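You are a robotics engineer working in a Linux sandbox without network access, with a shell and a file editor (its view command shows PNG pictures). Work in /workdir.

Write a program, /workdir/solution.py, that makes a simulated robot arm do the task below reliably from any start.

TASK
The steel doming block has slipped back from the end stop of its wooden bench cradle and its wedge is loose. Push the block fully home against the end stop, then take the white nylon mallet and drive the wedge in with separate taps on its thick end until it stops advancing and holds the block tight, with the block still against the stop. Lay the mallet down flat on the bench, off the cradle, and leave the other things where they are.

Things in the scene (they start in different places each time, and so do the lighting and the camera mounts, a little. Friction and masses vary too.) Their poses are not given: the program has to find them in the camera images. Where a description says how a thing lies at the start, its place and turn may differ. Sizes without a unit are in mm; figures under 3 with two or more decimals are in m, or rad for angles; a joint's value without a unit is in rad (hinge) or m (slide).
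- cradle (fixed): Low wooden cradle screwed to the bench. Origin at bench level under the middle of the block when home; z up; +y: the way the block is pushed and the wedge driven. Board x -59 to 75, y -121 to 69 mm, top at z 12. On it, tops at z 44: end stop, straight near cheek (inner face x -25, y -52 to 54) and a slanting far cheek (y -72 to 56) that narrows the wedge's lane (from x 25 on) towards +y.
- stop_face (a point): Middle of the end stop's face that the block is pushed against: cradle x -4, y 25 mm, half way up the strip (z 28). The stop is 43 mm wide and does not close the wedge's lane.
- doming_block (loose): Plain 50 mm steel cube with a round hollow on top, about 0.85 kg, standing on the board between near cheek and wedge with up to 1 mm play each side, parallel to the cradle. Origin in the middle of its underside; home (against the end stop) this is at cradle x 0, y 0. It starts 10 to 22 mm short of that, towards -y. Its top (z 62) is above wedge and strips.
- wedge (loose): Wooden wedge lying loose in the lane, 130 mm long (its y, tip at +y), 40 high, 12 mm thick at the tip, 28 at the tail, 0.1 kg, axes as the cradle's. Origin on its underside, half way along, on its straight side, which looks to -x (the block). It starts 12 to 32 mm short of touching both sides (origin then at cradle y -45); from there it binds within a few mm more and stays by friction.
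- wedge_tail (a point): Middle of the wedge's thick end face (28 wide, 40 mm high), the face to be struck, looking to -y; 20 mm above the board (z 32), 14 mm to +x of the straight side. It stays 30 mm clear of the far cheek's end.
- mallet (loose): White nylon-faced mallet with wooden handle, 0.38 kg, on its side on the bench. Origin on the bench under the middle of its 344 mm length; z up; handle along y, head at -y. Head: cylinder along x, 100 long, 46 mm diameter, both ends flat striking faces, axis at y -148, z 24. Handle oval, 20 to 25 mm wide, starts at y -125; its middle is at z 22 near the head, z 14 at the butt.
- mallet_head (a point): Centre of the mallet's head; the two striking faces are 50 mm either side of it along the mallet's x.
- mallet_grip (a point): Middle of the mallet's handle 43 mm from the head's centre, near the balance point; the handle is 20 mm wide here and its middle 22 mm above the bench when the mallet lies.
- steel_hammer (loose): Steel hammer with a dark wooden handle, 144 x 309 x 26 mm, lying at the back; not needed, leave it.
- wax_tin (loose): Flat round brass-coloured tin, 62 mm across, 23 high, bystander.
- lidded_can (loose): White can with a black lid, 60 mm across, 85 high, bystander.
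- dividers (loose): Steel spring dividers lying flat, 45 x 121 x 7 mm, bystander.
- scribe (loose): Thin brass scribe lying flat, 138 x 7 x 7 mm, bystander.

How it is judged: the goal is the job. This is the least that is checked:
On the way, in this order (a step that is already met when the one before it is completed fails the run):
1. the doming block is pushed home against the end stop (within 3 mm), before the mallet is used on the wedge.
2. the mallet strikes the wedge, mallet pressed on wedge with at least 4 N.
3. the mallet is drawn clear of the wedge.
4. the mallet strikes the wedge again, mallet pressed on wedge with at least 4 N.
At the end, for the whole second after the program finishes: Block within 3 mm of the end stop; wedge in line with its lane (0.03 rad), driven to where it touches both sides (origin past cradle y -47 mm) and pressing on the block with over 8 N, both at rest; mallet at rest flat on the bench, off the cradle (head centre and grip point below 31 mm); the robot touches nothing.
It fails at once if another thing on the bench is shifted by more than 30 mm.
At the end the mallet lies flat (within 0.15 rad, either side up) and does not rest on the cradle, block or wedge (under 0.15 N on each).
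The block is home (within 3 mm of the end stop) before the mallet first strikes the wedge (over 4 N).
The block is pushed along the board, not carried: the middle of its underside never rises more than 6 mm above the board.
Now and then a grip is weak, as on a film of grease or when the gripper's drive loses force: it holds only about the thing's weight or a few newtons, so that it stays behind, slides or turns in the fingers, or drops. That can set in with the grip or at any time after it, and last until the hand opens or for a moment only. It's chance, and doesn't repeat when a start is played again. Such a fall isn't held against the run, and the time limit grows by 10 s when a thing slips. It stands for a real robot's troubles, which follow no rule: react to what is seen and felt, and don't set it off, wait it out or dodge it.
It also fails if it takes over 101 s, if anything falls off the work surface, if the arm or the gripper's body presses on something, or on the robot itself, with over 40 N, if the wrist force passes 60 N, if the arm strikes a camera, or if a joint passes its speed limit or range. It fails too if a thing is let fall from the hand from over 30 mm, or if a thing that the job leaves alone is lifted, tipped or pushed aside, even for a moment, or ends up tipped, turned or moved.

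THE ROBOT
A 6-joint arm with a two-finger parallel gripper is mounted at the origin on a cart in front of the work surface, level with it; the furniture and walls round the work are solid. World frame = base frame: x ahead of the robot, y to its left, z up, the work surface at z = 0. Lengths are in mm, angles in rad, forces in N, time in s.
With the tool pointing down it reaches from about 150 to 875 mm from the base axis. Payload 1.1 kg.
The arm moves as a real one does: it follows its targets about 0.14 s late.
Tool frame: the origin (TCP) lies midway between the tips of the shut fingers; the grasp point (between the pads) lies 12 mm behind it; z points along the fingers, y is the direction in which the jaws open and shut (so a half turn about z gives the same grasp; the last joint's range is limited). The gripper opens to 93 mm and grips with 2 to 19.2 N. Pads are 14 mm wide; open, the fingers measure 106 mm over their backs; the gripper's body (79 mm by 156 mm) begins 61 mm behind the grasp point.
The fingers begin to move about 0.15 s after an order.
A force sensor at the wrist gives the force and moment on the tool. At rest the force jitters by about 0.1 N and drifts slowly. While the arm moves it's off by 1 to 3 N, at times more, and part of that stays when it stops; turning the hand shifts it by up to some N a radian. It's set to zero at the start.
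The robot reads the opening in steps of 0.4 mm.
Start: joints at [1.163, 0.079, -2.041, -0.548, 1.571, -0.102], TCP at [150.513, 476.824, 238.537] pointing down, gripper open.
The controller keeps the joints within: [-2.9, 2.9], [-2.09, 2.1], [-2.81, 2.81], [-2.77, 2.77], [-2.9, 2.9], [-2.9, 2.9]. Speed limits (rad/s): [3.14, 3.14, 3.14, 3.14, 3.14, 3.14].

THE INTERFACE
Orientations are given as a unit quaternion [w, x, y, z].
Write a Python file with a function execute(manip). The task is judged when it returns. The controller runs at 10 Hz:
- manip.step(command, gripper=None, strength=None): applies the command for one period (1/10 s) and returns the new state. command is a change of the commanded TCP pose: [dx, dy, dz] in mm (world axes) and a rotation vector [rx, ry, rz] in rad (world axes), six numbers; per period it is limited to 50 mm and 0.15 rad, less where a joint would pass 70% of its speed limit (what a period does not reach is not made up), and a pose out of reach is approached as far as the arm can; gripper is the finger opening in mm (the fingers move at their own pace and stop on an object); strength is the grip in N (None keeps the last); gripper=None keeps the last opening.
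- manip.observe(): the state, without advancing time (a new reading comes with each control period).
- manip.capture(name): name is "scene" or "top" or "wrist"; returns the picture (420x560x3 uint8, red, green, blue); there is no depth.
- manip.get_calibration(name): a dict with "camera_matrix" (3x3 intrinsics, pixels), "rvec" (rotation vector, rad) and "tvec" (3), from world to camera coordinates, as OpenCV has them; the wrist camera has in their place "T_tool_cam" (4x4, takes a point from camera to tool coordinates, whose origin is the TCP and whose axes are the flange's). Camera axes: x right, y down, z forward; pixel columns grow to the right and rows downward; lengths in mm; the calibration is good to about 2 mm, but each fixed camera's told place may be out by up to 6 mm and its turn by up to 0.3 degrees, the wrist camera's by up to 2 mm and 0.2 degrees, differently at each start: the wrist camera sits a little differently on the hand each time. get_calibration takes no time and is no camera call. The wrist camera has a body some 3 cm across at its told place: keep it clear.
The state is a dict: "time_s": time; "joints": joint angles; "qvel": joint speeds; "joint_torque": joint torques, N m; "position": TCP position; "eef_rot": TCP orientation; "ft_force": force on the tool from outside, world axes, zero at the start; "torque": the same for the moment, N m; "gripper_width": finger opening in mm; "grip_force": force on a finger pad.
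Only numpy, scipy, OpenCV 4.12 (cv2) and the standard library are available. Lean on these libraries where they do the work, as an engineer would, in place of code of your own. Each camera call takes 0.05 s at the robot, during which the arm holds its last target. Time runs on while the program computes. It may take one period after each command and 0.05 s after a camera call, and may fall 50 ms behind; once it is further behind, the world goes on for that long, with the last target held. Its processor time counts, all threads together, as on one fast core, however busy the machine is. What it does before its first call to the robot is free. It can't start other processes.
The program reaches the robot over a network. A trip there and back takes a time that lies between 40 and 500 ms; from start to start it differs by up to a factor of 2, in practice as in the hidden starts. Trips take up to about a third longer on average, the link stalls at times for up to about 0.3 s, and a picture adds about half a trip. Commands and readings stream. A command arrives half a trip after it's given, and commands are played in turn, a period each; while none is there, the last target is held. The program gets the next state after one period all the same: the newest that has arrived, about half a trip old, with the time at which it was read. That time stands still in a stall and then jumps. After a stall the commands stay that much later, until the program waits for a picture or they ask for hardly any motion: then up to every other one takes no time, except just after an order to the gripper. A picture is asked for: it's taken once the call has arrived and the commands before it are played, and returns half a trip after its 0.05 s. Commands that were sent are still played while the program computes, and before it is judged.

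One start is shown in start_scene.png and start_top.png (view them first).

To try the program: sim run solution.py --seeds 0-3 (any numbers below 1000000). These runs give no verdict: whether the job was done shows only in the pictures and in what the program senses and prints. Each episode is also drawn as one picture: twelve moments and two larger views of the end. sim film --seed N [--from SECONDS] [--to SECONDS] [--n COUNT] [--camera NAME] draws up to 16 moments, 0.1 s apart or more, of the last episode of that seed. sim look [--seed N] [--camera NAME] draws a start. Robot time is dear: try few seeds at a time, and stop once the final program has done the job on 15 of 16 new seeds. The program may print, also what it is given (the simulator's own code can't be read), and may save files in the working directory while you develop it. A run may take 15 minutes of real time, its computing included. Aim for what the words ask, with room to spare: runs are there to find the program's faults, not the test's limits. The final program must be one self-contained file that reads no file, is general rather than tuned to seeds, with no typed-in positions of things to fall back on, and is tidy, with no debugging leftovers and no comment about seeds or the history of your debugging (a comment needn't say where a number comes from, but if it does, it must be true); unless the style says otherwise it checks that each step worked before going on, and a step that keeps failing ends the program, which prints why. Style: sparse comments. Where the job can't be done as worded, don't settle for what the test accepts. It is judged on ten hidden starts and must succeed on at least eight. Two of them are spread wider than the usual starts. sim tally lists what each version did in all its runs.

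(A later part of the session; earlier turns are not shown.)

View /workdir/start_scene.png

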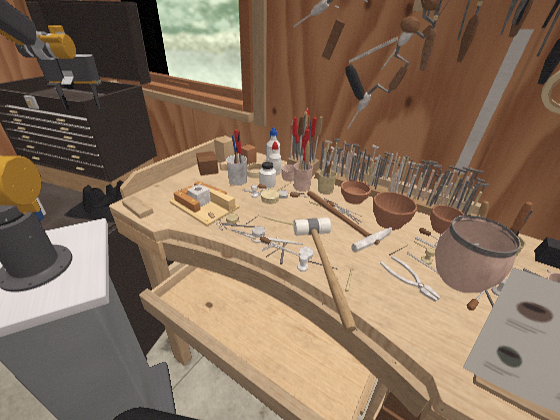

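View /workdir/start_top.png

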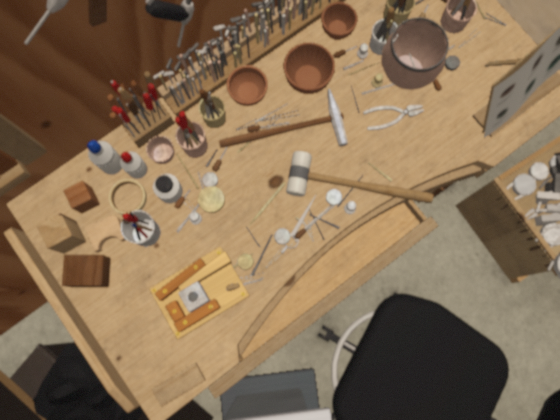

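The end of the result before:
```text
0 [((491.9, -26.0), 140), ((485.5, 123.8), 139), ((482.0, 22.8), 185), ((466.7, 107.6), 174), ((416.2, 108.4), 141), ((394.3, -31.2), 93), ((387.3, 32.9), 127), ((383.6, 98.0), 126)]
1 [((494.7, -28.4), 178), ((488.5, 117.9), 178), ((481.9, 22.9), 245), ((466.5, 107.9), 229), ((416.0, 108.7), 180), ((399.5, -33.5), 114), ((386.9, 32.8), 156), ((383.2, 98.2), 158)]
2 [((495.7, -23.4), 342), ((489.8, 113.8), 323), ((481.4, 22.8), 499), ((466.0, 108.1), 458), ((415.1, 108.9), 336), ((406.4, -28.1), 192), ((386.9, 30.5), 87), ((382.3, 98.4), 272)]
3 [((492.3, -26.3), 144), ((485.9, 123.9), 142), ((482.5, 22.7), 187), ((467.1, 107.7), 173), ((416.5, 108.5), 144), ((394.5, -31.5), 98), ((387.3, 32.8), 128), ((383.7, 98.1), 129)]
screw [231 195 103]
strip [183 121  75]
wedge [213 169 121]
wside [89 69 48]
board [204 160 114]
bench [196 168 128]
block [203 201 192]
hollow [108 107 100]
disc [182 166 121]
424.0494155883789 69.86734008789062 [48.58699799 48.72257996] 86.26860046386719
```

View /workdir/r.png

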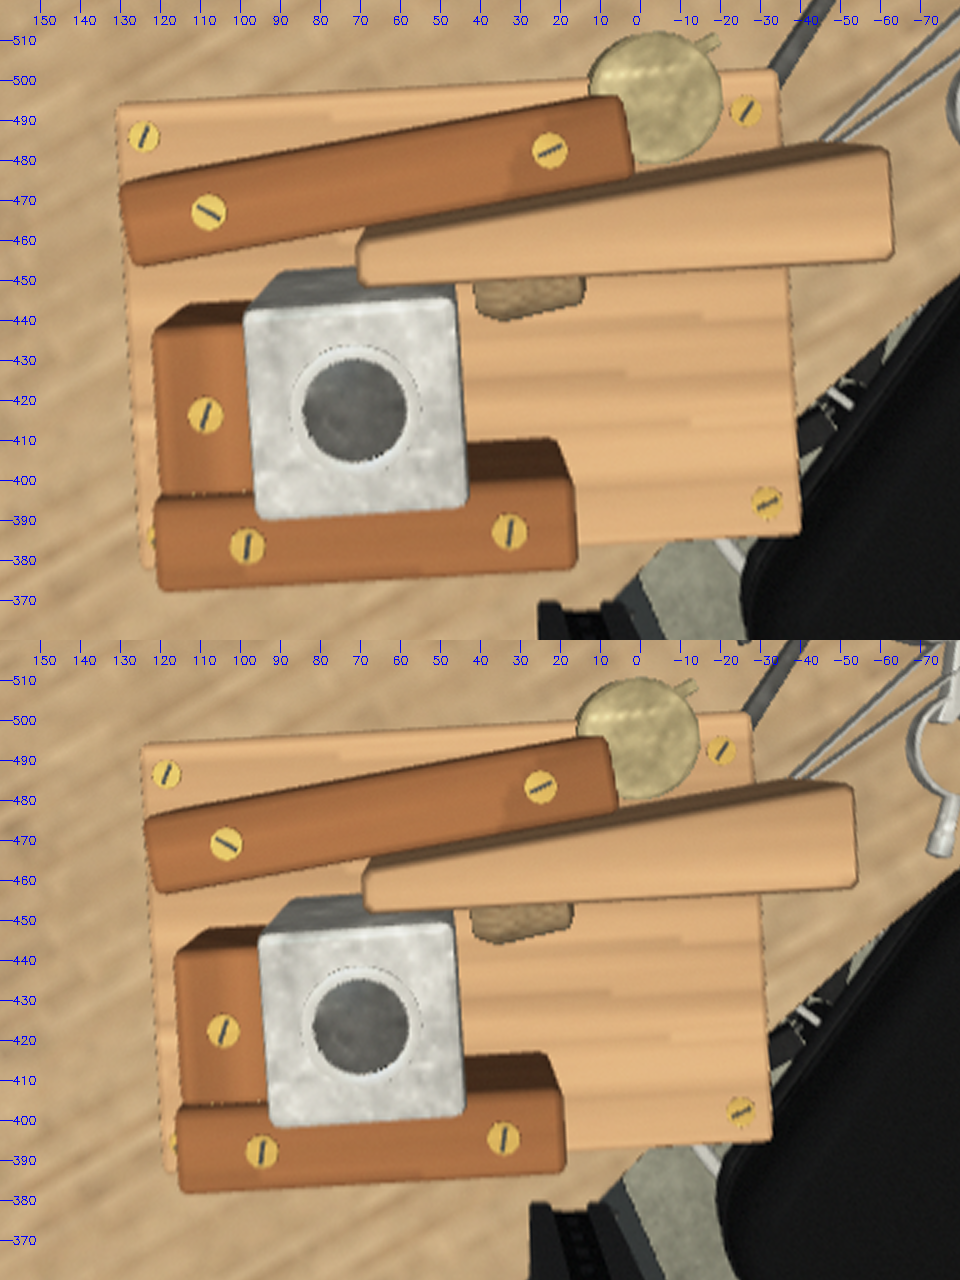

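```bash
cd /workdir; (for s in $(seq 24 119); do p=$(sim look --seed $s --camera top | awk '{print $2}'); mv $p lk/top$s.png; done) 
cat > vis.py <<'E'
"""Push the doming block home, tap the wedge tight with the mallet, lay the mallet down.

Units are mm, rad, N and s; poses are 4x4 matrices. The mallet's frame here has its origin
in the centre of the head, y along the head's axis and the handle along -x.
"""
import itertools

import cv2
import numpy as np
from scipy.ndimage import map_coordinates
from scipy.optimize import least_squares
from scipy.spatial.transform import Rotation

cv2.setNumThreads(1)

BOARD_TOP, STRIP_TOP, WEDGE_TOP, BLOCK_TOP = 12.0, 44.0, 52.0, 62.0
SCREWS = np.array([[56.2, -50.3], [45.5, 35.3], [-4.8, 38.9], [-38.1, -35.0], [-38.1, 30.4]])
HEAD_Z, HEAD_RADIUS, HEAD_HALF, BAND_HALF = 24.0, 23.0, 50.0, 14.5


class Failure(Exception):
    """A step that cannot be completed."""


def pose(x=0.0, y=0.0, z=0.0, yaw=0.0, pitch=0.0, roll=0.0):
    T = np.eye(4)
    T[:3, :3] = Rotation.from_euler("ZYX", [yaw, pitch, roll]).as_matrix()
    T[:3, 3] = x, y, z
    return T


def coords(T):
    return np.r_[T[:3, 3], Rotation.from_matrix(T[:3, :3]).as_euler("ZYX")]


def apply(T, points):
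    return np.asarray(points, float) @ T[:3, :3].T + T[:3, 3]


def tool_pose(state):
    T = pose(*state["position"])
    T[:3, :3] = Rotation.from_quat(state["eef_rot"], scalar_first=True).as_matrix()
    return T


inv = np.linalg.inv


# ---------------------------------------------------------------- vision

class View:
    """A calibrated picture. Its features are log brightness and warmth (log red/blue)."""

    def __init__(self, image, calibration, tool=None):
        self.K, self.tool = calibration["camera_matrix"], tool
        if "T_tool_cam" in calibration:
            self.from_world = inv(tool @ calibration["T_tool_cam"])
        else:
            self.from_world = pose(*calibration["tvec"])
            self.from_world[:3, :3] = Rotation.from_rotvec(calibration["rvec"]).as_matrix()
        self.eye = inv(self.from_world)[:3, 3]
        self.rgb = image.astype(np.float32) + 10
        self.features = np.log(np.dstack([self.rgb.mean(2), self.rgb[..., 0] / self.rgb[..., 2]]))

    def project(self, points):
        q = apply(self.from_world, points) @ self.K.T
        return q[..., :2] / q[..., 2:]

    def sample(self, pixels):
        at = [pixels[..., 1], pixels[..., 0]]
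        return np.stack([map_coordinates(self.features[..., c], at, order=1, mode="nearest")
                         for c in range(2)], -1)

    def plan(self, image, frame, half, res):
        """The image on the xy plane of frame: columns along x, rows along y, origin central."""
        n = int(half / res)
        grid = np.array([[res, 0, -n * res], [0, res, -n * res], [0, 0, 0], [0, 0, 1]])
        H = self.K @ (self.from_world @ frame @ grid)[:3]
        return cv2.warpPerspective(image, H, (2 * n + 1, 2 * n + 1), borderMode=cv2.BORDER_REPLICATE,
                                   flags=cv2.INTER_LINEAR | cv2.WARP_INVERSE_MAP)


class Template:
    """A thing's features from above, relative to the bench's."""

    def __init__(self, half_x, half_y, res, layers):
        nx, ny = int(half_x / res), int(half_y / res)
        y, x = np.mgrid[-ny:ny + 1, -nx:nx + 1] * res
        image = np.zeros(x.shape + (2,), np.float32)
        for mask, value in layers(x, y):
            image[mask] = value
        self.image = cv2.GaussianBlur(image, (0, 0), 0.8)
        self.res, self.half = res, max(half_x, half_y)

    def find(self, view, frames, radius):
        """The best match within radius of any of the frames, as (score, pose)."""
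        matches = []
        for frame in frames:
            plan = view.plan(view.features, frame, radius + self.half, self.res)
            scores = cv2.matchTemplate(plan - plan.mean((0, 1)), self.image, cv2.TM_CCOEFF_NORMED)
            _, score, _, at = cv2.minMaxLoc(scores)
            shift = (at - (np.array(scores.shape[::-1]) - 1) / 2) * self.res
            matches.append((score, frame @ pose(*shift)))
        return max(matches, key=lambda match: match[0])


CRADLE = Template(72, 81, 3.0, lambda x, y: [
    ((x > -59) & (y < 69), (0.03, 0.12)),
    ((abs(x + 37) < 12) & (abs(y - 1) < 53), (-0.3, 0.4)),
    ((abs(x + 4) < 21.5) & (abs(y - 38) < 13), (-0.3, 0.4)),
    ((abs(x - 50 + 0.123 * y) < 11) & (abs(y + 8) < 64), (-0.3, 0.4)),
    ((abs(x) < 25) & (abs(y + 16) < 25), (0.1, -0.35)),
    (np.hypot(x, y + 16) < 12.5, (-0.35, -0.35))])
BLOCK = Template(21, 21, 0.5, lambda x, y: [(np.hypot(x, y) < 12.3, (-0.6, 0.0))])
HEAD = Template(32, 58, 2.5, lambda x, y: [
    ((abs(x) < HEAD_RADIUS) & (abs(y) < HEAD_HALF), (0.2, -0.3)),
    ((abs(x) < HEAD_RADIUS) & (abs(y) < BAND_HALF), (-0.55, -0.4))])


def survey(view, template, z, turn):
    """Search all of the bench that the arm can reach."""
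    return template.find(view, [pose(520, 0, z, yaw) for yaw in np.arange(0, turn, 0.13)], 420)


def fit_cradle(view, rough):
    """The cradle's pose from the brass screws on its strips, or None."""
    half, res = 110, 0.5
    red, green, blue = cv2.split(view.plan(view.rgb, rough @ pose(z=STRIP_TOP + 0.5), half, res))
    yellow = 1.6 * np.log(green / red) + np.log(red / blue)
    mask = (yellow > np.median(yellow) + 0.18).astype(np.uint8)
    mask = cv2.morphologyEx(mask, cv2.MORPH_OPEN, np.ones((3, 3)))
    mask = cv2.morphologyEx(mask, cv2.MORPH_CLOSE, np.ones((7, 7)))
    _, _, stats, centres = cv2.connectedComponentsWithStats(mask)
    spots = (centres[(abs(stats[:, 2:4] * res - 8.5) < 3).all(1)] * res - half) @ [1, 1j]
    screws = SCREWS @ [1, 1j]
    best = []
    for (a, b), (p, q) in itertools.product(itertools.combinations(screws, 2),
                                            itertools.permutations(spots, 2)):
        turn = (q - p) / (b - a)
        if abs(abs(turn) - 1) < 0.04 and abs(np.angle(turn)) < 0.4:
            gaps = abs((p + turn * (screws - a))[:, None] - spots)
            pairs = [(s, spots[g.argmin()]) for s, g in zip(screws, gaps) if g.min() < 2]
            best = max(best, pairs, key=len)
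    if len(best) < 4:
        return None
    model, seen = np.array(best).T
    yaw = np.angle(np.vdot(model - model.mean(), seen - seen.mean()))
    shift = seen.mean() - model.mean() * np.exp(1j * yaw)
    return rough @ pose(shift.real, shift.imag, 0, yaw)


def block_gap(view, cradle):
    """How far the block is from the end stop."""
    score, block = BLOCK.find(view, [cradle @ pose(0, -12, BLOCK_TOP)], 22)
    if score < 0.6:
        raise Failure("the block is not to be seen in the cradle")
    return -(inv(cradle) @ block)[1, 3]


def edge_strength(view, points, normals):
    """Feature contrast across edges given in pixels."""
    return np.linalg.norm((view.sample(points + normals) - view.sample(points - normals)) * [1, 2], axis=-1)


def edge_pixels(view, points, tangents):
    pixels = view.project(points)
    along = view.project(points + tangents) - pixels
    return pixels, along[..., ::-1] * [1, -1] / np.linalg.norm(along, axis=-1, keepdims=True)


def handle_evidence(view, mallet, length):
    """How well a darker strip of the handle's width shows along -x, and at which turn."""
    x, y = np.meshgrid(-np.arange(32, length, 4.0), [-16, -7, 7, 16], indexing="ij")
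    points = np.stack([x, y, 0.03 * x], -1)
    scores = []
    for turn in np.arange(-0.14, 0.141, 0.01):
        f = view.sample(view.project(apply(mallet @ pose(yaw=turn), points)))
        sides = np.linalg.norm(f[:, [1, 2]] - f[:, [0, 3]], axis=-1).min(1)
        uneven = np.linalg.norm(f[:, 1:3] - np.median(f[:, 1:3], axis=(0, 1)), axis=-1).max(1)
        scores.append((np.minimum(sides, 0.2).mean() - 0.5 * np.minimum(uneven, 0.3).mean(), turn))
    return max(scores)


def orient_mallet(view, head, length):
    """Settle which side of the head the handle is on."""
    options = [(handle_evidence(view, head @ pose(yaw=flip), length), flip) for flip in (0, np.pi)]
    (_, turn), flip = max(options)
    return head @ pose(yaw=flip + turn)


def mallet_edges(eye):
    """Points and tangents of the mallet's edges as seen from eye, in the mallet's frame."""
    facing = np.arctan2(eye[2], eye[0])
    limb = np.arccos(HEAD_RADIUS / np.hypot(eye[0], eye[2]))
    edges = []
    for side in (-1, 1):
        a = facing + side * limb
        for y in (-38, -32, -26, -10, -4, 4, 10, 26, 32, 38):
            r = HEAD_RADIUS + 0.7 * (abs(y) < BAND_HALF)
            edges.append([r * np.cos(a), y, r * np.sin(a), 0, 1, 0])
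        for a in facing + np.linspace(-0.9, 0.9, 9):
            for y, r in ((BAND_HALF, HEAD_RADIUS + 0.7), (HEAD_HALF - 0.3, HEAD_RADIUS - 3)):
                edges.append([r * np.cos(a), side * y, r * np.sin(a), -np.sin(a), 0, np.cos(a)])
        for x in np.arange(-32, -110, -6):
            edges.append([x, side * 10, 0.03 * x, 1, 0, 0])
    return np.hsplit(np.array(edges), 2)


def fit_mallet(view, mallet):
    """Refine the mallet's pose on its edges; gives the pose and the share of edges that fit."""
    for reach in (12, 7, 4, 3):
        points, tangents = mallet_edges(apply(inv(mallet), view.eye))
        pixels, normals = edge_pixels(view, apply(mallet, points), tangents @ mallet[:3, :3].T)
        offsets = np.arange(-reach, reach + 0.1, 0.25)
        strength = edge_strength(view, pixels + offsets[:, None, None] * normals, 0.8 * normals)
        nearness = 1 - 0.5 * (offsets[:, None] / reach) ** 2
        seen = pixels + offsets[(strength * nearness).argmax(0), None] * normals

        def residuals(change):
            errors = (view.project(apply(mallet @ pose(*change), points)) - seen) * normals
            return np.r_[errors.sum(1), 300 * change[4], 10 * change[5]]

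        fit = least_squares(residuals, np.zeros(6), loss="soft_l1", f_scale=0.5,
                            x_scale=[1, 1, 1, 0.02, 0.02, 0.02], max_nfev=15)
        mallet = mallet @ pose(*fit.x)
    return mallet, np.mean(abs(fit.fun) < 1.5)
E
cat > t1.py <<'E'
from vis import *
import pickle,time
np.set_printoptions(precision=2,suppress=True,linewidth=150)
d=pickle.load(open('d/st0.pkl','rb')); out=[]; rows=[]
for s in range(120):
    im=cv2.imread('lk/top%d.png'%s); v=View(im[...,::-1],d['top_cal']); t=time.process_time()
    a,C=survey(v,CRADLE,48,2*np.pi); b,M=survey(v,HEAD,24,np.pi)
    e=sorted(handle_evidence(v,M@pose(yaw=f),310)[0] for f in (0,np.pi)); M=orient_mallet(v,M,310)
    rows.append([s,a,*coords(C)[[0,1,3]],b,*coords(M)[[0,1,3]],*e,time.process_time()-t])
    out.append(np.hstack([v.plan(im,C,100,2),v.plan(im,M@pose(-100),250,2)[75:176]]))
rows=np.array(rows); print(rows.min(0),rows.max(0),sep='\n'); print(rows[np.argsort(rows[:,8])][[0,1,2,3,4,-5,-4,-3,-2,-1]]); print(rows[np.argsort(rows[:,10]-rows[:,9])][:6]); print(np.sort(rows[:,8]))
np.save('d/rows.npy',rows)
cv2.imwrite('r.png',np.vstack([np.hstack(out[i*6:i*6+6]) for i in range(20)]))
log,pics=pickle.load(open('d/p1.pkl','rb'))
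V=[View(p[0],p[2],tool_pose(p[1])) for p in pics]
for v in V[:4]:
    C=fit_cradle(v,pose(430,75,0,0)); print(coords(C),block_gap(v,C))
for v in V[4:]:
    t=time.process_time(); b,M=HEAD.find(v,[pose(660,-60,24,y) for y in np.arange(0,3.14,.13)],80); M=orient_mallet(v,M,110); M2,q=fit_mallet(v,M); print(b,coords(M),coords(M2),q,time.process_time()-t)
p,_=mallet_edges(apply(inv(M2),v.eye)); im=cv2.resize(pics[-1][0][...,::-1],None,fx=3,fy=3,interpolation=cv2.INTER_CUBIC)
for u in v.project(apply(M2,p)): cv2.circle(im,tuple(np.round(u*3+1).astype(int).tolist()),2,(0,0,255),-1)
cv2.imwrite('w.png',im[300:,500:1400])
E
python3 t1.py
```

View /workdir/r.png

View /workdir/w.png

```text
[   0.      0.81  386.58   55.47   -0.04    0.77  466.96 -368.38   -2.65   -0.09    0.03    1.17]
[119.     0.95 533.97 258.43   0.52   0.92 716.38   6.15   2.81   0.07   0.17   1.44]
[[ 117.      0.9   452.63  124.88    0.26    0.82  531.12 -316.28   -2.65   -0.04    0.07    1.3 ]
 [ 113.      0.87  488.22  177.81    0.26    0.87  507.77 -200.02   -2.6    -0.07    0.12    1.43]
 [ 118.      0.87  472.    123.      0.      0.87  538.02 -263.5    -2.36   -0.03    0.13    1.38]
 [   6.      0.92  472.59  123.23    0.39    0.86  556.02 -259.16   -2.26   -0.04    0.11    1.25]
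 [  13.      0.9   471.59  138.9     0.13    0.85  575.77 -303.01   -2.24   -0.03    0.11    1.23]
 [ 115.      0.88  416.74  165.01    0.13    0.88  466.96 -143.07    2.53   -0.01    0.16    1.29]
 [  80.      0.91  402.79  148.87    0.26    0.88  517.76  -86.18    2.58    0.01    0.17    1.37]
 [  36.      0.9   392.02  236.03    0.26    0.9   518.66  -45.87    2.6    -0.      0.15    1.27]
 [ 100.      0.88  418.8   195.53    0.13    0.88  494.54  -27.08    2.67    0.      0.14    1.28]
 [  75.      0.88  468.98   92.55    0.39    0.87  494.43 -151.36    2.81   -0.06    0.15    1.3 ]]
[[  45.      0.86  438.61  113.41    0.13    0.86  628.14 -309.38   -0.82    0.01    0.03    1.34]
 [  76.      0.94  453.97   89.63    0.39    0.81  659.98 -124.32    1.77    0.01    0.05    1.32]
 [  87.      0.92  438.19  214.17    0.26    0.85  617.38  -82.3     1.86    0.01    0.06    1.37]
 [  39.      0.87  525.45   72.85    0.26    0.9   640.93 -146.31    1.51    0.02    0.06    1.26]
 [ 110.      0.87  467.72  166.64    0.39    0.82  476.89  -41.73    2.29    0.01    0.06    1.32]
 [  28.      0.89  466.14  180.54    0.13    0.89  597.22 -119.16    1.71    0.01    0.06    1.18]]
[-2.65 -2.6  -2.36 -2.26 -2.24 -2.23 -2.16 -2.15 -2.12 -2.11 -2.11 -2.11 -2.1  -2.07 -2.04 -2.04 -1.98 -1.97 -1.94 -1.92 -1.89 -1.85 -1.85 -1.85
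 -1.83 -1.81 -1.74 -1.72 -1.72 -1.69 -1.69 -1.68 -1.68 -1.65 -1.63 -1.55 -1.16 -1.13 -0.98 -0.93 -0.93 -0.82 -0.67  1.08  1.17  1.21  1.26  1.28
  1.31  1.31  1.35  1.36  1.37  1.38  1.39  1.39  1.42  1.43  1.44  1.46  1.49  1.5   1.5   1.5   1.51  1.52  1.53  1.56  1.59  1.63  1.63  1.64
  1.64  1.64  1.65  1.67  1.67  1.68  1.69  1.71  1.71  1.76  1.77  1.77  1.78  1.81  1.81  1.82  1.82  1.84  1.84  1.85  1.86  1.89  1.92  1.95
  1.95  1.96  1.96  1.98  2.01  2.02  2.04  2.05  2.05  2.05  2.06  2.08  2.13  2.16  2.29  2.29  2.3   2.39  2.43  2.53  2.58  2.6   2.67  2.81]
[423.25  69.85   0.     0.06   0.     0.  ] 10.999999999999993
[422.97  70.03   0.     0.06   0.     0.  ] 11.000000000000007
[422.27  70.16   0.     0.06   0.     0.  ] 11.0
[423.51  69.85   0.     0.06   0.     0.  ] -0.0
0.8336451649665833 [662.45 -65.03  24.     1.5    0.     0.  ] [660.04 -64.89  24.94   1.52  -0.    -0.01] 0.9761904761904762 0.0867344419999938
0.8077598810195923 [662.45 -65.03  24.     1.5    0.     0.  ] [659.86 -64.85  25.01   1.53  -0.    -0.01] 0.8214285714285714 0.08748337299999775
```

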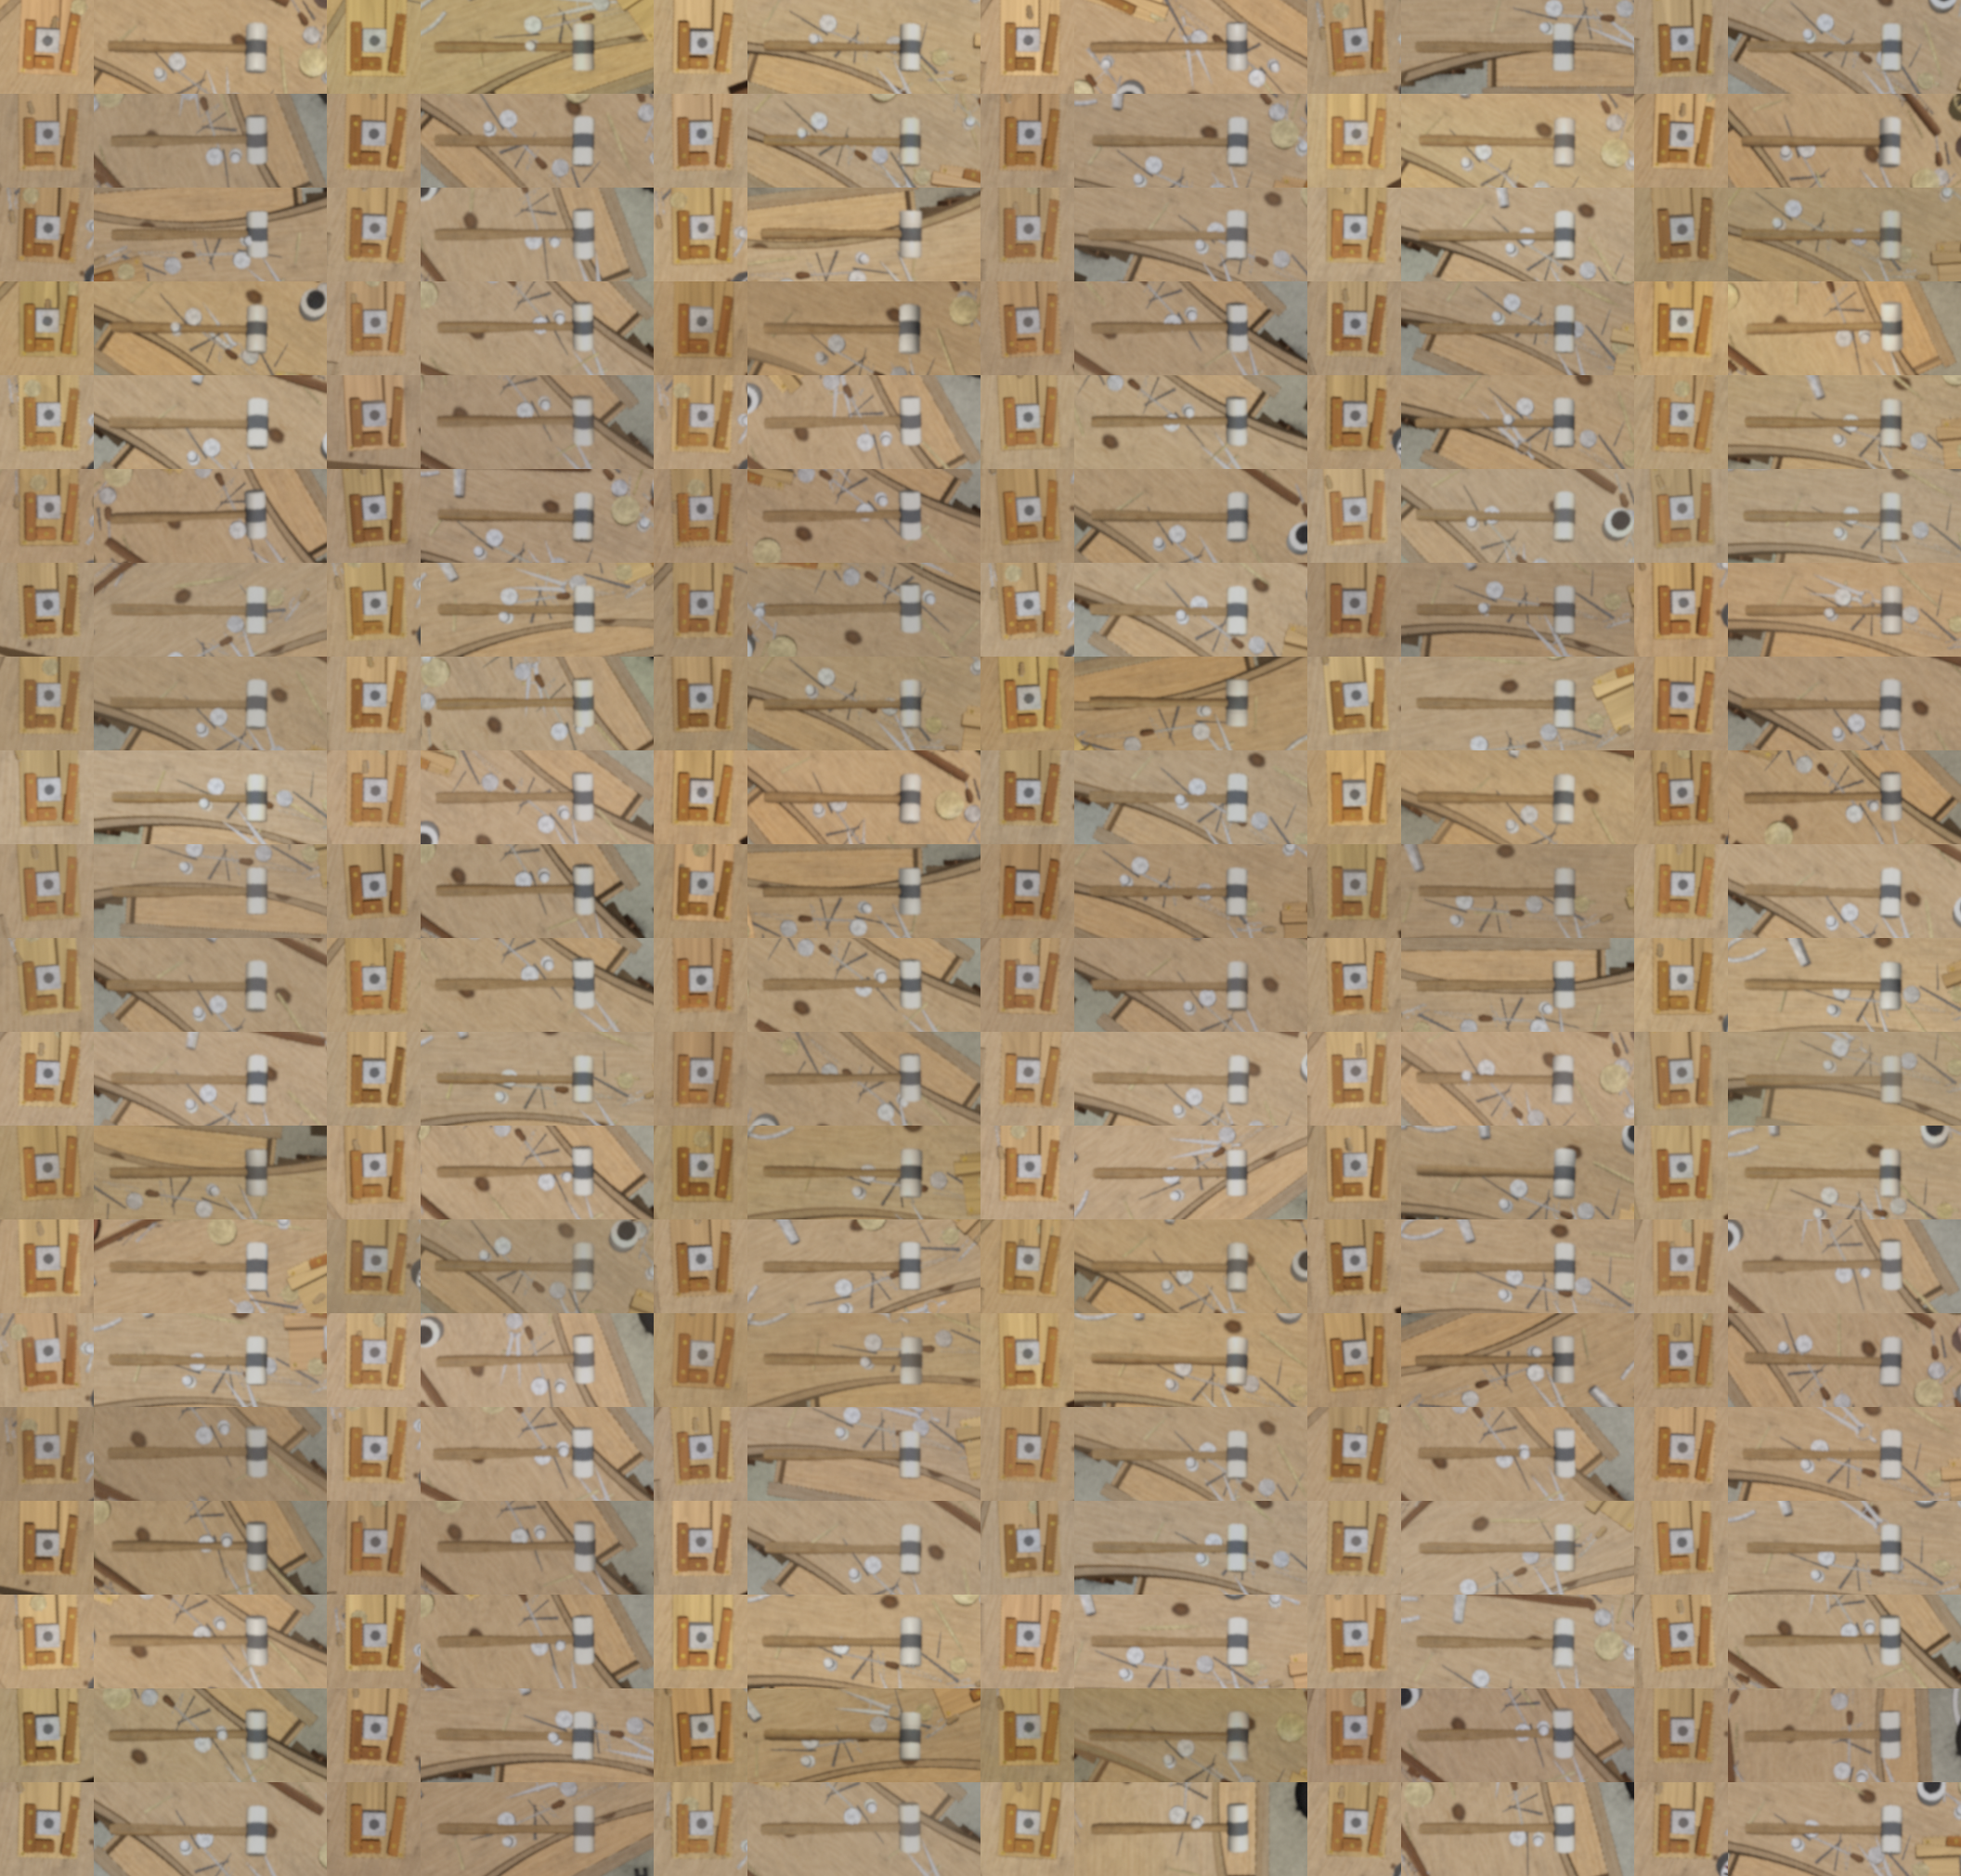

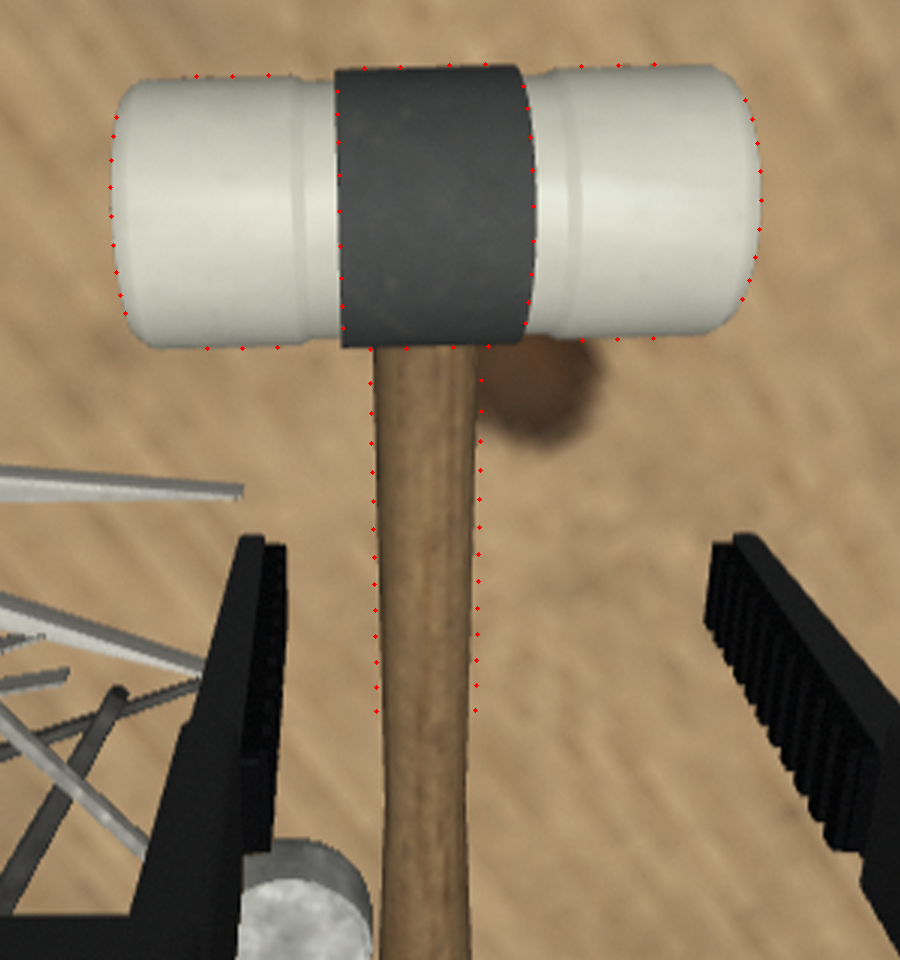

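```bash
cd /workdir; cat > t2.py <<'E'
from vis import *
import pickle
np.set_printoptions(precision=1,suppress=True,linewidth=150)
r=np.load('d/rows.npy'); o=[]
for x in r:
    C=pose(x[2],x[3],0,x[4]); p=apply(C,[[39-320,y,0] for y in (-215,-185,-155)]); o.append((np.hypot(*p[:,:2].T).min(),x[0],*p[1,:2]))
print(np.array(sorted(o))[:8])
d=pickle.load(open('d/st0.pkl','rb')); v=View(d['scene'],d['scene_cal']); im=cv2.resize(d['scene'][...,::-1],None,fx=4,fy=4,interpolation=cv2.INTER_CUBIC)
a=np.linspace(0,6.3,100)
for R,z,c in((60,20,(0,255,0)),(100,0,(0,0,255)),(60,110,(255,255,0)),(100,200,(255,0,255))):
    cv2.polylines(im,[(v.project(np.c_[R*np.cos(a),R*np.sin(a),a*0+z])*4).astype('i4')],0,c)
cv2.imwrite('r.png',im[400:1400,:900])
log,pics=pickle.load(open('d/p1.pkl','rb')); p=pics[-1]; v=View(p[0],p[2],tool_pose(p[1])); M=pose(659.86,-64.85,25,1.527)
y=np.arange(-15,15,.05)
for x in range(-32,-150,-8):
    f=v.sample(v.project(apply(M,np.c_[y*0+x,y,y*0+.03*x])))[:,0]; g=f[10:]-f[:-10]; yy=y[5:-5]; print(x,round(yy[g[:200].argmin()],2),round(yy[380+g[380:].argmax()],2))
E
python3 t2.py
```

View /workdir/r.png

View /workdir/pics/film_2_0.png

```text
[[143.   57.  143.    1. ]
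 [149.2  52.  153.  -31.8]
 [156.5  64.  158.7 -52.3]
 [157.3  62.  159.1 -55.2]
 [157.4  69.  161.2 -24.7]
 [158.1  11.  149.  -83. ]
 [159.7  58.  159.1  14.3]
 [160.2 115.  162.1 -54.9]]
-32 -5.0 9.6
-40 -8.9 9.2
-48 -9.0 9.35
-56 -9.15 9.45
-64 -8.65 9.0
-72 -8.75 9.15
-80 -8.9 9.25
-88 -8.35 9.35
-96 -8.5 8.9
-104 -8.55 8.95
-112 -8.05 9.1
-120 -8.15 8.55
-128 -8.25 8.65
-136 -8.4 9.45
-144 -9.05 9.55
```

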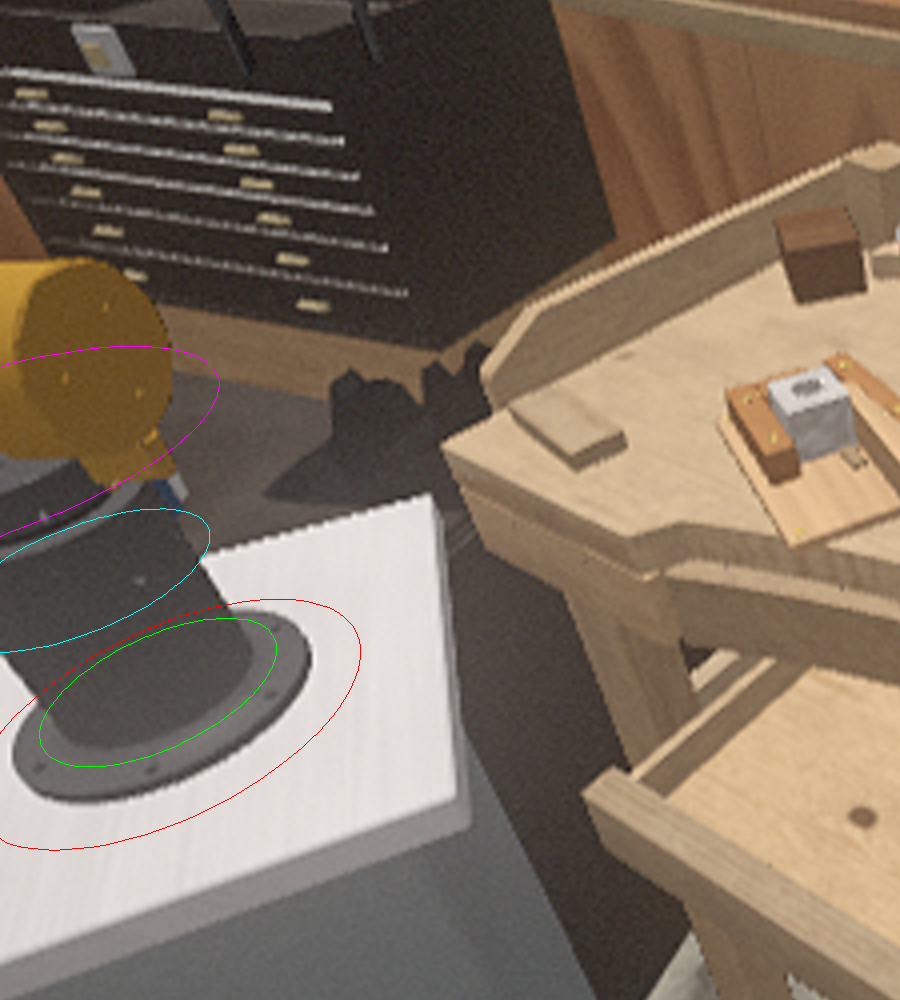

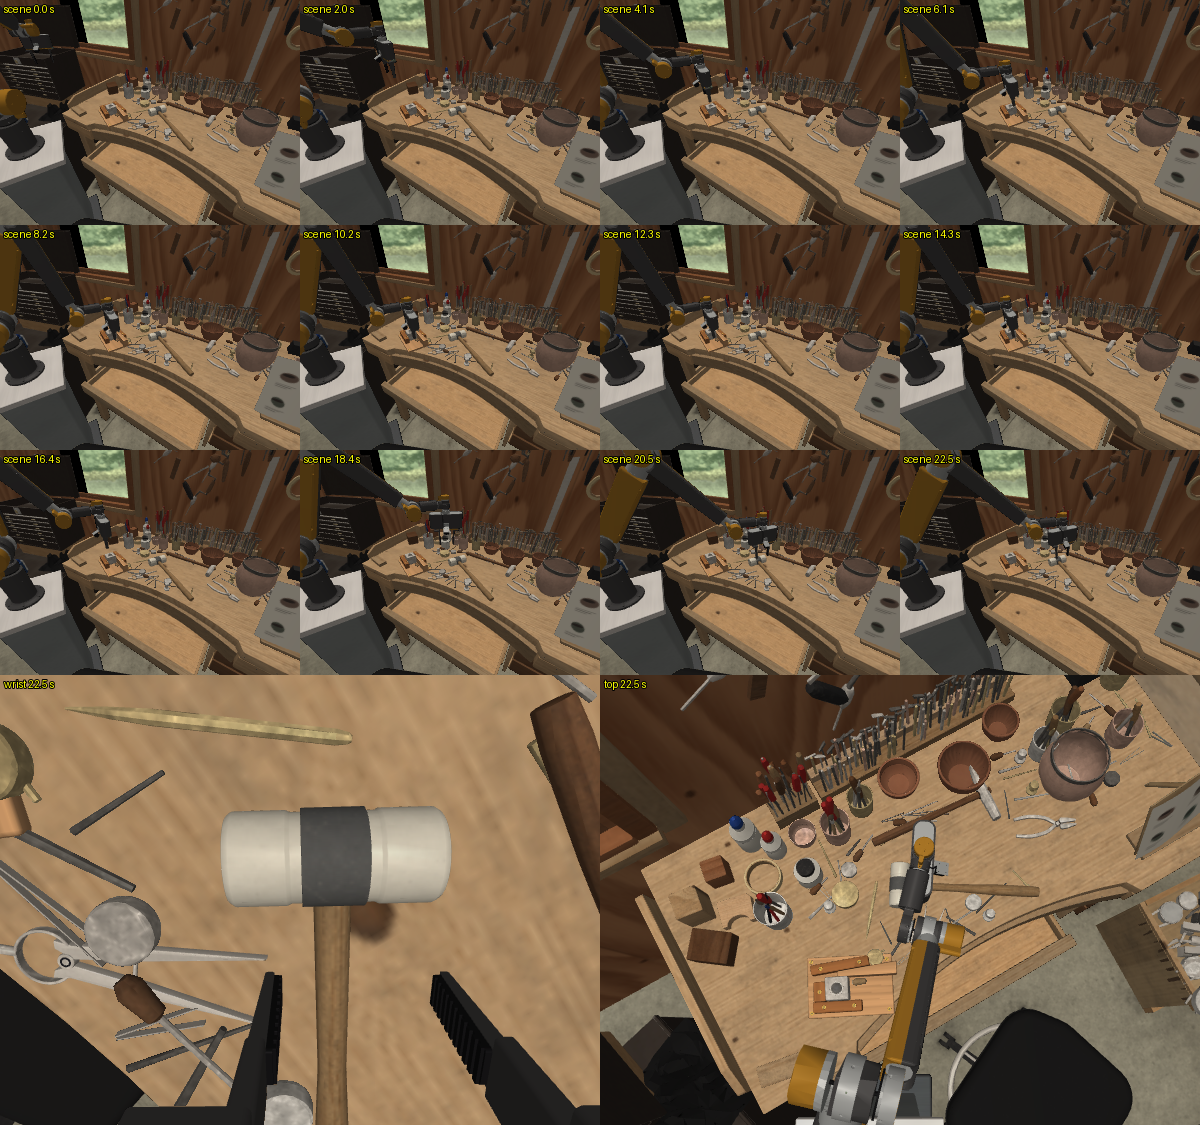

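```bash
cd /workdir; python3 - <<'E'
s=open('vis.py').read()
s=s.replace("50.0, 14.5\n","""50.0, 15.0
GRIP_FROM_HEAD = 43.0
MALLET_REACH = 320.0            # head's centre to butt
TAIL_X, TAIL_TOUCHING = 39.0, -110.0   # wedge's tail in the cradle when it touches both sides
TAIL_LOOSEST = TAIL_TOUCHING - 32
STRIKE_Z = BOARD_TOP + HEAD_RADIUS + 7
CARRY_Z = 120.0                 # of the head; the handle then clears the can
OPENING, STRENGTH = 46.0, 19.2
WRIST_RANGE, WRIST_OFFSET = 2.86, 51.0
""")
s=s.replace("""        for x in np.arange(-32, -110, -6):
            edges.append([x, side * 10, 0.03 * x, 1, 0, 0])""","""        for x in np.arange(-30, -80, -5):
            edges.append([x, side * (9.5 + 0.008 * x), 0.03 * x, 1, 0, 0])""")
s=s.replace("np.arange(0, turn, 0.13)], 420","np.arange(0, turn, 0.16)], 420")
s=s.replace('''def edge_strength(''','''def wedge_tail(view, cradle):
    """Cradle y of the wedge's tail, where its top gives way to the darker end face, or None."""
    y, x = np.meshgrid(np.arange(TAIL_TOUCHING + 18, TAIL_LOOSEST - 12, -0.05),
                       TAIL_X + np.arange(-7, 8.0), indexing="ij")
    points = apply(cradle, np.stack([x, y, np.full_like(x, WEDGE_TOP)], -1))
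    level = np.median(view.sample(view.project(points))[..., 0], axis=1)
    drops = np.flatnonzero(level[:-40] - level[40:] > 0.2)
    return y[drops[0] + 40, 0] if len(drops) else None


def edge_strength(''')
open('vis.py','w').write(s)
E
cat > ctl.py <<'E'


# ---------------------------------------------------------------- motion

DOWN = pose(roll=np.pi)         # hand pose = tool pose @ DOWN: level when the fingers point down


def wrist_turn(hand):
    """The hand's yaw less the base joint's angle; the last joint has to make this up."""
    x, y, _, yaw = coords(hand)[:4]
    base = np.arctan2(y, x) - np.arcsin(WRIST_OFFSET / np.hypot(x, y))
    return (yaw - base + np.pi) % (2 * np.pi) - np.pi


def within_range(hand, margin=0.0):
    turn, limit = wrist_turn(hand), WRIST_RANGE - margin
    return hand @ pose(yaw=np.clip(turn, -limit, limit) - turn)


def at_height(T, z):
    return pose(z=z - T[2, 3]) @ T


class Arm:
    def __init__(self, manip):
        self.manip = manip
        self.state = manip.observe()
        self.target = self.hand

    @property
    def hand(self):
        return tool_pose(self.state) @ DOWN

    def step(self, target, gripper=None):
        turn = Rotation.from_matrix(target[:3, :3] @ self.target[:3, :3].T).as_rotvec()
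        self.state = self.manip.step(np.r_[target[:3, 3] - self.target[:3, 3], turn], gripper, STRENGTH)
        self.target = target

    def hold(self, periods, gripper=None):
        for _ in range(periods):
            self.step(self.target, gripper)
            gripper = None

    def move(self, goal, speed=340.0, gripper=None, watch=None):
        """A smooth straight move, turning the way that keeps the last joint in range."""
        start, end = coords(self.target), coords(goal)
        wanted = wrist_turn(goal) - wrist_turn(self.target)
        end[3] += 2 * np.pi * np.round((wanted - (end[3] - start[3])) / (2 * np.pi))
        length, turn = np.linalg.norm((end - start).reshape(2, 3), axis=1)
        n = int(max(np.pi / 2 * max(length / (0.1 * speed), turn / 0.13), 0.6 * length ** 0.5)) + 1
        for share in 0.5 - 0.5 * np.cos(np.pi * np.arange(1, n + 1) / n):
            self.step(pose(*(start + share * (end - start))), gripper)
            gripper = None
            if watch:
                watch()

    def look(self, camera="wrist", wait=3):
        """A picture at rest. It also brings the state up to date with the commands sent."""
        self.hold(wait)
        image = self.manip.capture(camera)
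        self.state = self.manip.observe()
        return View(image, self.manip.get_calibration(camera), tool_pose(self.state))

    def grip(self, opening):
        """Order the fingers and wait until they have stopped."""
        self.hold(1, opening)
        self.look(wait=4)
        widths = [self.state["gripper_width"]]
        while len(widths) < 3 or (abs(widths[-1] - widths[-3]) > 0.5 and len(widths) < 25):
            self.hold(1)
            widths.append(self.state["gripper_width"])
E
cat > dev.py <<'E'

_execute=execute
class Rec:
    def __init__(s,m): s.m=m; s.log=[]; s.pics=[]
    def step(s,c,g=None,f=None):
        r=s.m.step(c,g,f); s.log.append((np.array(c),g,r)); return r
    def observe(s): return s.m.observe()
    def get_calibration(s,n): return s.m.get_calibration(n)
    def capture(s,n):
        im=s.m.capture(n); s.pics.append((im,s.m.observe(),s.m.get_calibration(n))); return im
def execute(m):
    import pickle,time,traceback
    np.set_printoptions(precision=2,suppress=True,linewidth=170)
    r=Rec(m)
    try: _execute(r)
    except Exception: print(traceback.format_exc())
    finally:
        n='d/e%d.pkl'%(int(r.pics[0][2]['tvec'][0]*1000)%100000); print(n); pickle.dump((r.log,r.pics),open(n,'wb'))
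E
cat > exp.py <<'E'

def execute(m):
    a=Arm(m); top=a.look('top',0)
    _,C=survey(top,CRADLE,48,2*np.pi); C=at_height(C,0)
    _,M=survey(top,HEAD,24,np.pi); M=orient_mallet(top,M,310)
    a.move(C@pose(-20,-50,230),gripper=0); a.move(C@pose(-20,-50,130)); v=a.look(); C=fit_cradle(v,C); g=block_gap(v,C); print(coords(C),g,wedge_tail(v,C))
    P=lambda y,z=30:C@pose(0,y,z,roll=.2)
    a.move(P(-44-g,80)); a.move(P(-44-g)); a.look(); f0=a.state['ft_force']
    a.move(P(-27),40); a.look(); print('push',(a.state['ft_force']-f0)@C[:3,:3],coords(inv(C)@a.hand))
    a.move(P(-42)); a.move(P(-50,80)); a.move(C@pose(-20,-150,160),gripper=OPENING); v=a.look(); print(block_gap(v,C),wedge_tail(v,C))
    a.move(at_height(M@pose(-43),130)); v=a.look()
    _,M=HEAD.find(v,[M@pose(yaw=y) for y in (-.2,-.1,0,.1,.2)],40); M,q=fit_mallet(v,orient_mallet(v,M,110)); print(coords(M),q)
    c=coords(M); G=pose(c[0],c[1],24,c[3])@pose(-43,0,-15)
    a.move(G,200); a.look(); s0=a.state; a.grip(0); H=inv(G)@M
    def held():
        nonlocal H
        v=a.look(); W,q=fit_mallet(v,a.hand@H); H=inv(a.hand)@W; s=a.state
        print('%.1f'%s['time_s'],'held',coords(H)*[1,1,1,57,57,57],'%.2f'%q,'w %.1f gf %.1f'%(s['gripper_width'],s['grip_force']),(s['ft_force']-s0['ft_force'])@a.hand[:3,:3],1000*(s['torque']-s0['torque'])@a.hand[:3,:3]); return v
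    held(); a.move(pose(z=20)@G); held(); a.move(pose(z=96)@G)
    S=lambda y,z=STRIKE_Z:C@pose(TAIL_X,y-50,z)@inv(pose(*H[:3,3]))
    a.move(S(-160,120)); a.move(S(-160),200); v=held(); s0=a.state; t=wedge_tail(v,C); print(t)
    for over in (6,6,6,6,6,6,6,9,9,9,12,12,12,15,15):
        a.move(S(t-20)); L=[]
        for y in ((over-20)/2,over,over,-5,-20,-20,-20,-20):
            a.step(S(t+y)); L.append([(inv(C)@a.hand@H)[1,3]+50,((a.state['ft_force']-s0['ft_force'])@C[:3,:3])[1],a.state['gripper_width']])
        v=held(); t=wedge_tail(v,C); print('  over',over,'tail %.2f'%t,*np.array(L)[3:].T.round(1))
    a.move(S(t-20,120)); a.move(pose(z=96)@G); a.move(pose(z=5)@G,200); held(); a.move(G); held(); a.grip(OPENING); a.move(pose(z=120)@G)
    a.move(C@pose(-20,-150,160)); v=a.look(); print(block_gap(v,C),wedge_tail(v,C))
E
cat vis.py ctl.py exp.py dev.py > probe.py; sim run probe.py --seeds 2
```

```text
seed 2: stopped at 2.06 s: joint 5 passed its speed limit (2.06 s, 0.95 s of it while the program computed)
  peaks (forces smoothed over 0.04 s; joint_speed as a share of its limit): {'wrist_N': 51.7, 'joint_speed': 1.55}
  printed:
    d/e37866.pkl
seed 2 drawn, picture: /workdir/pics/film_3_2.png
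1 run
```

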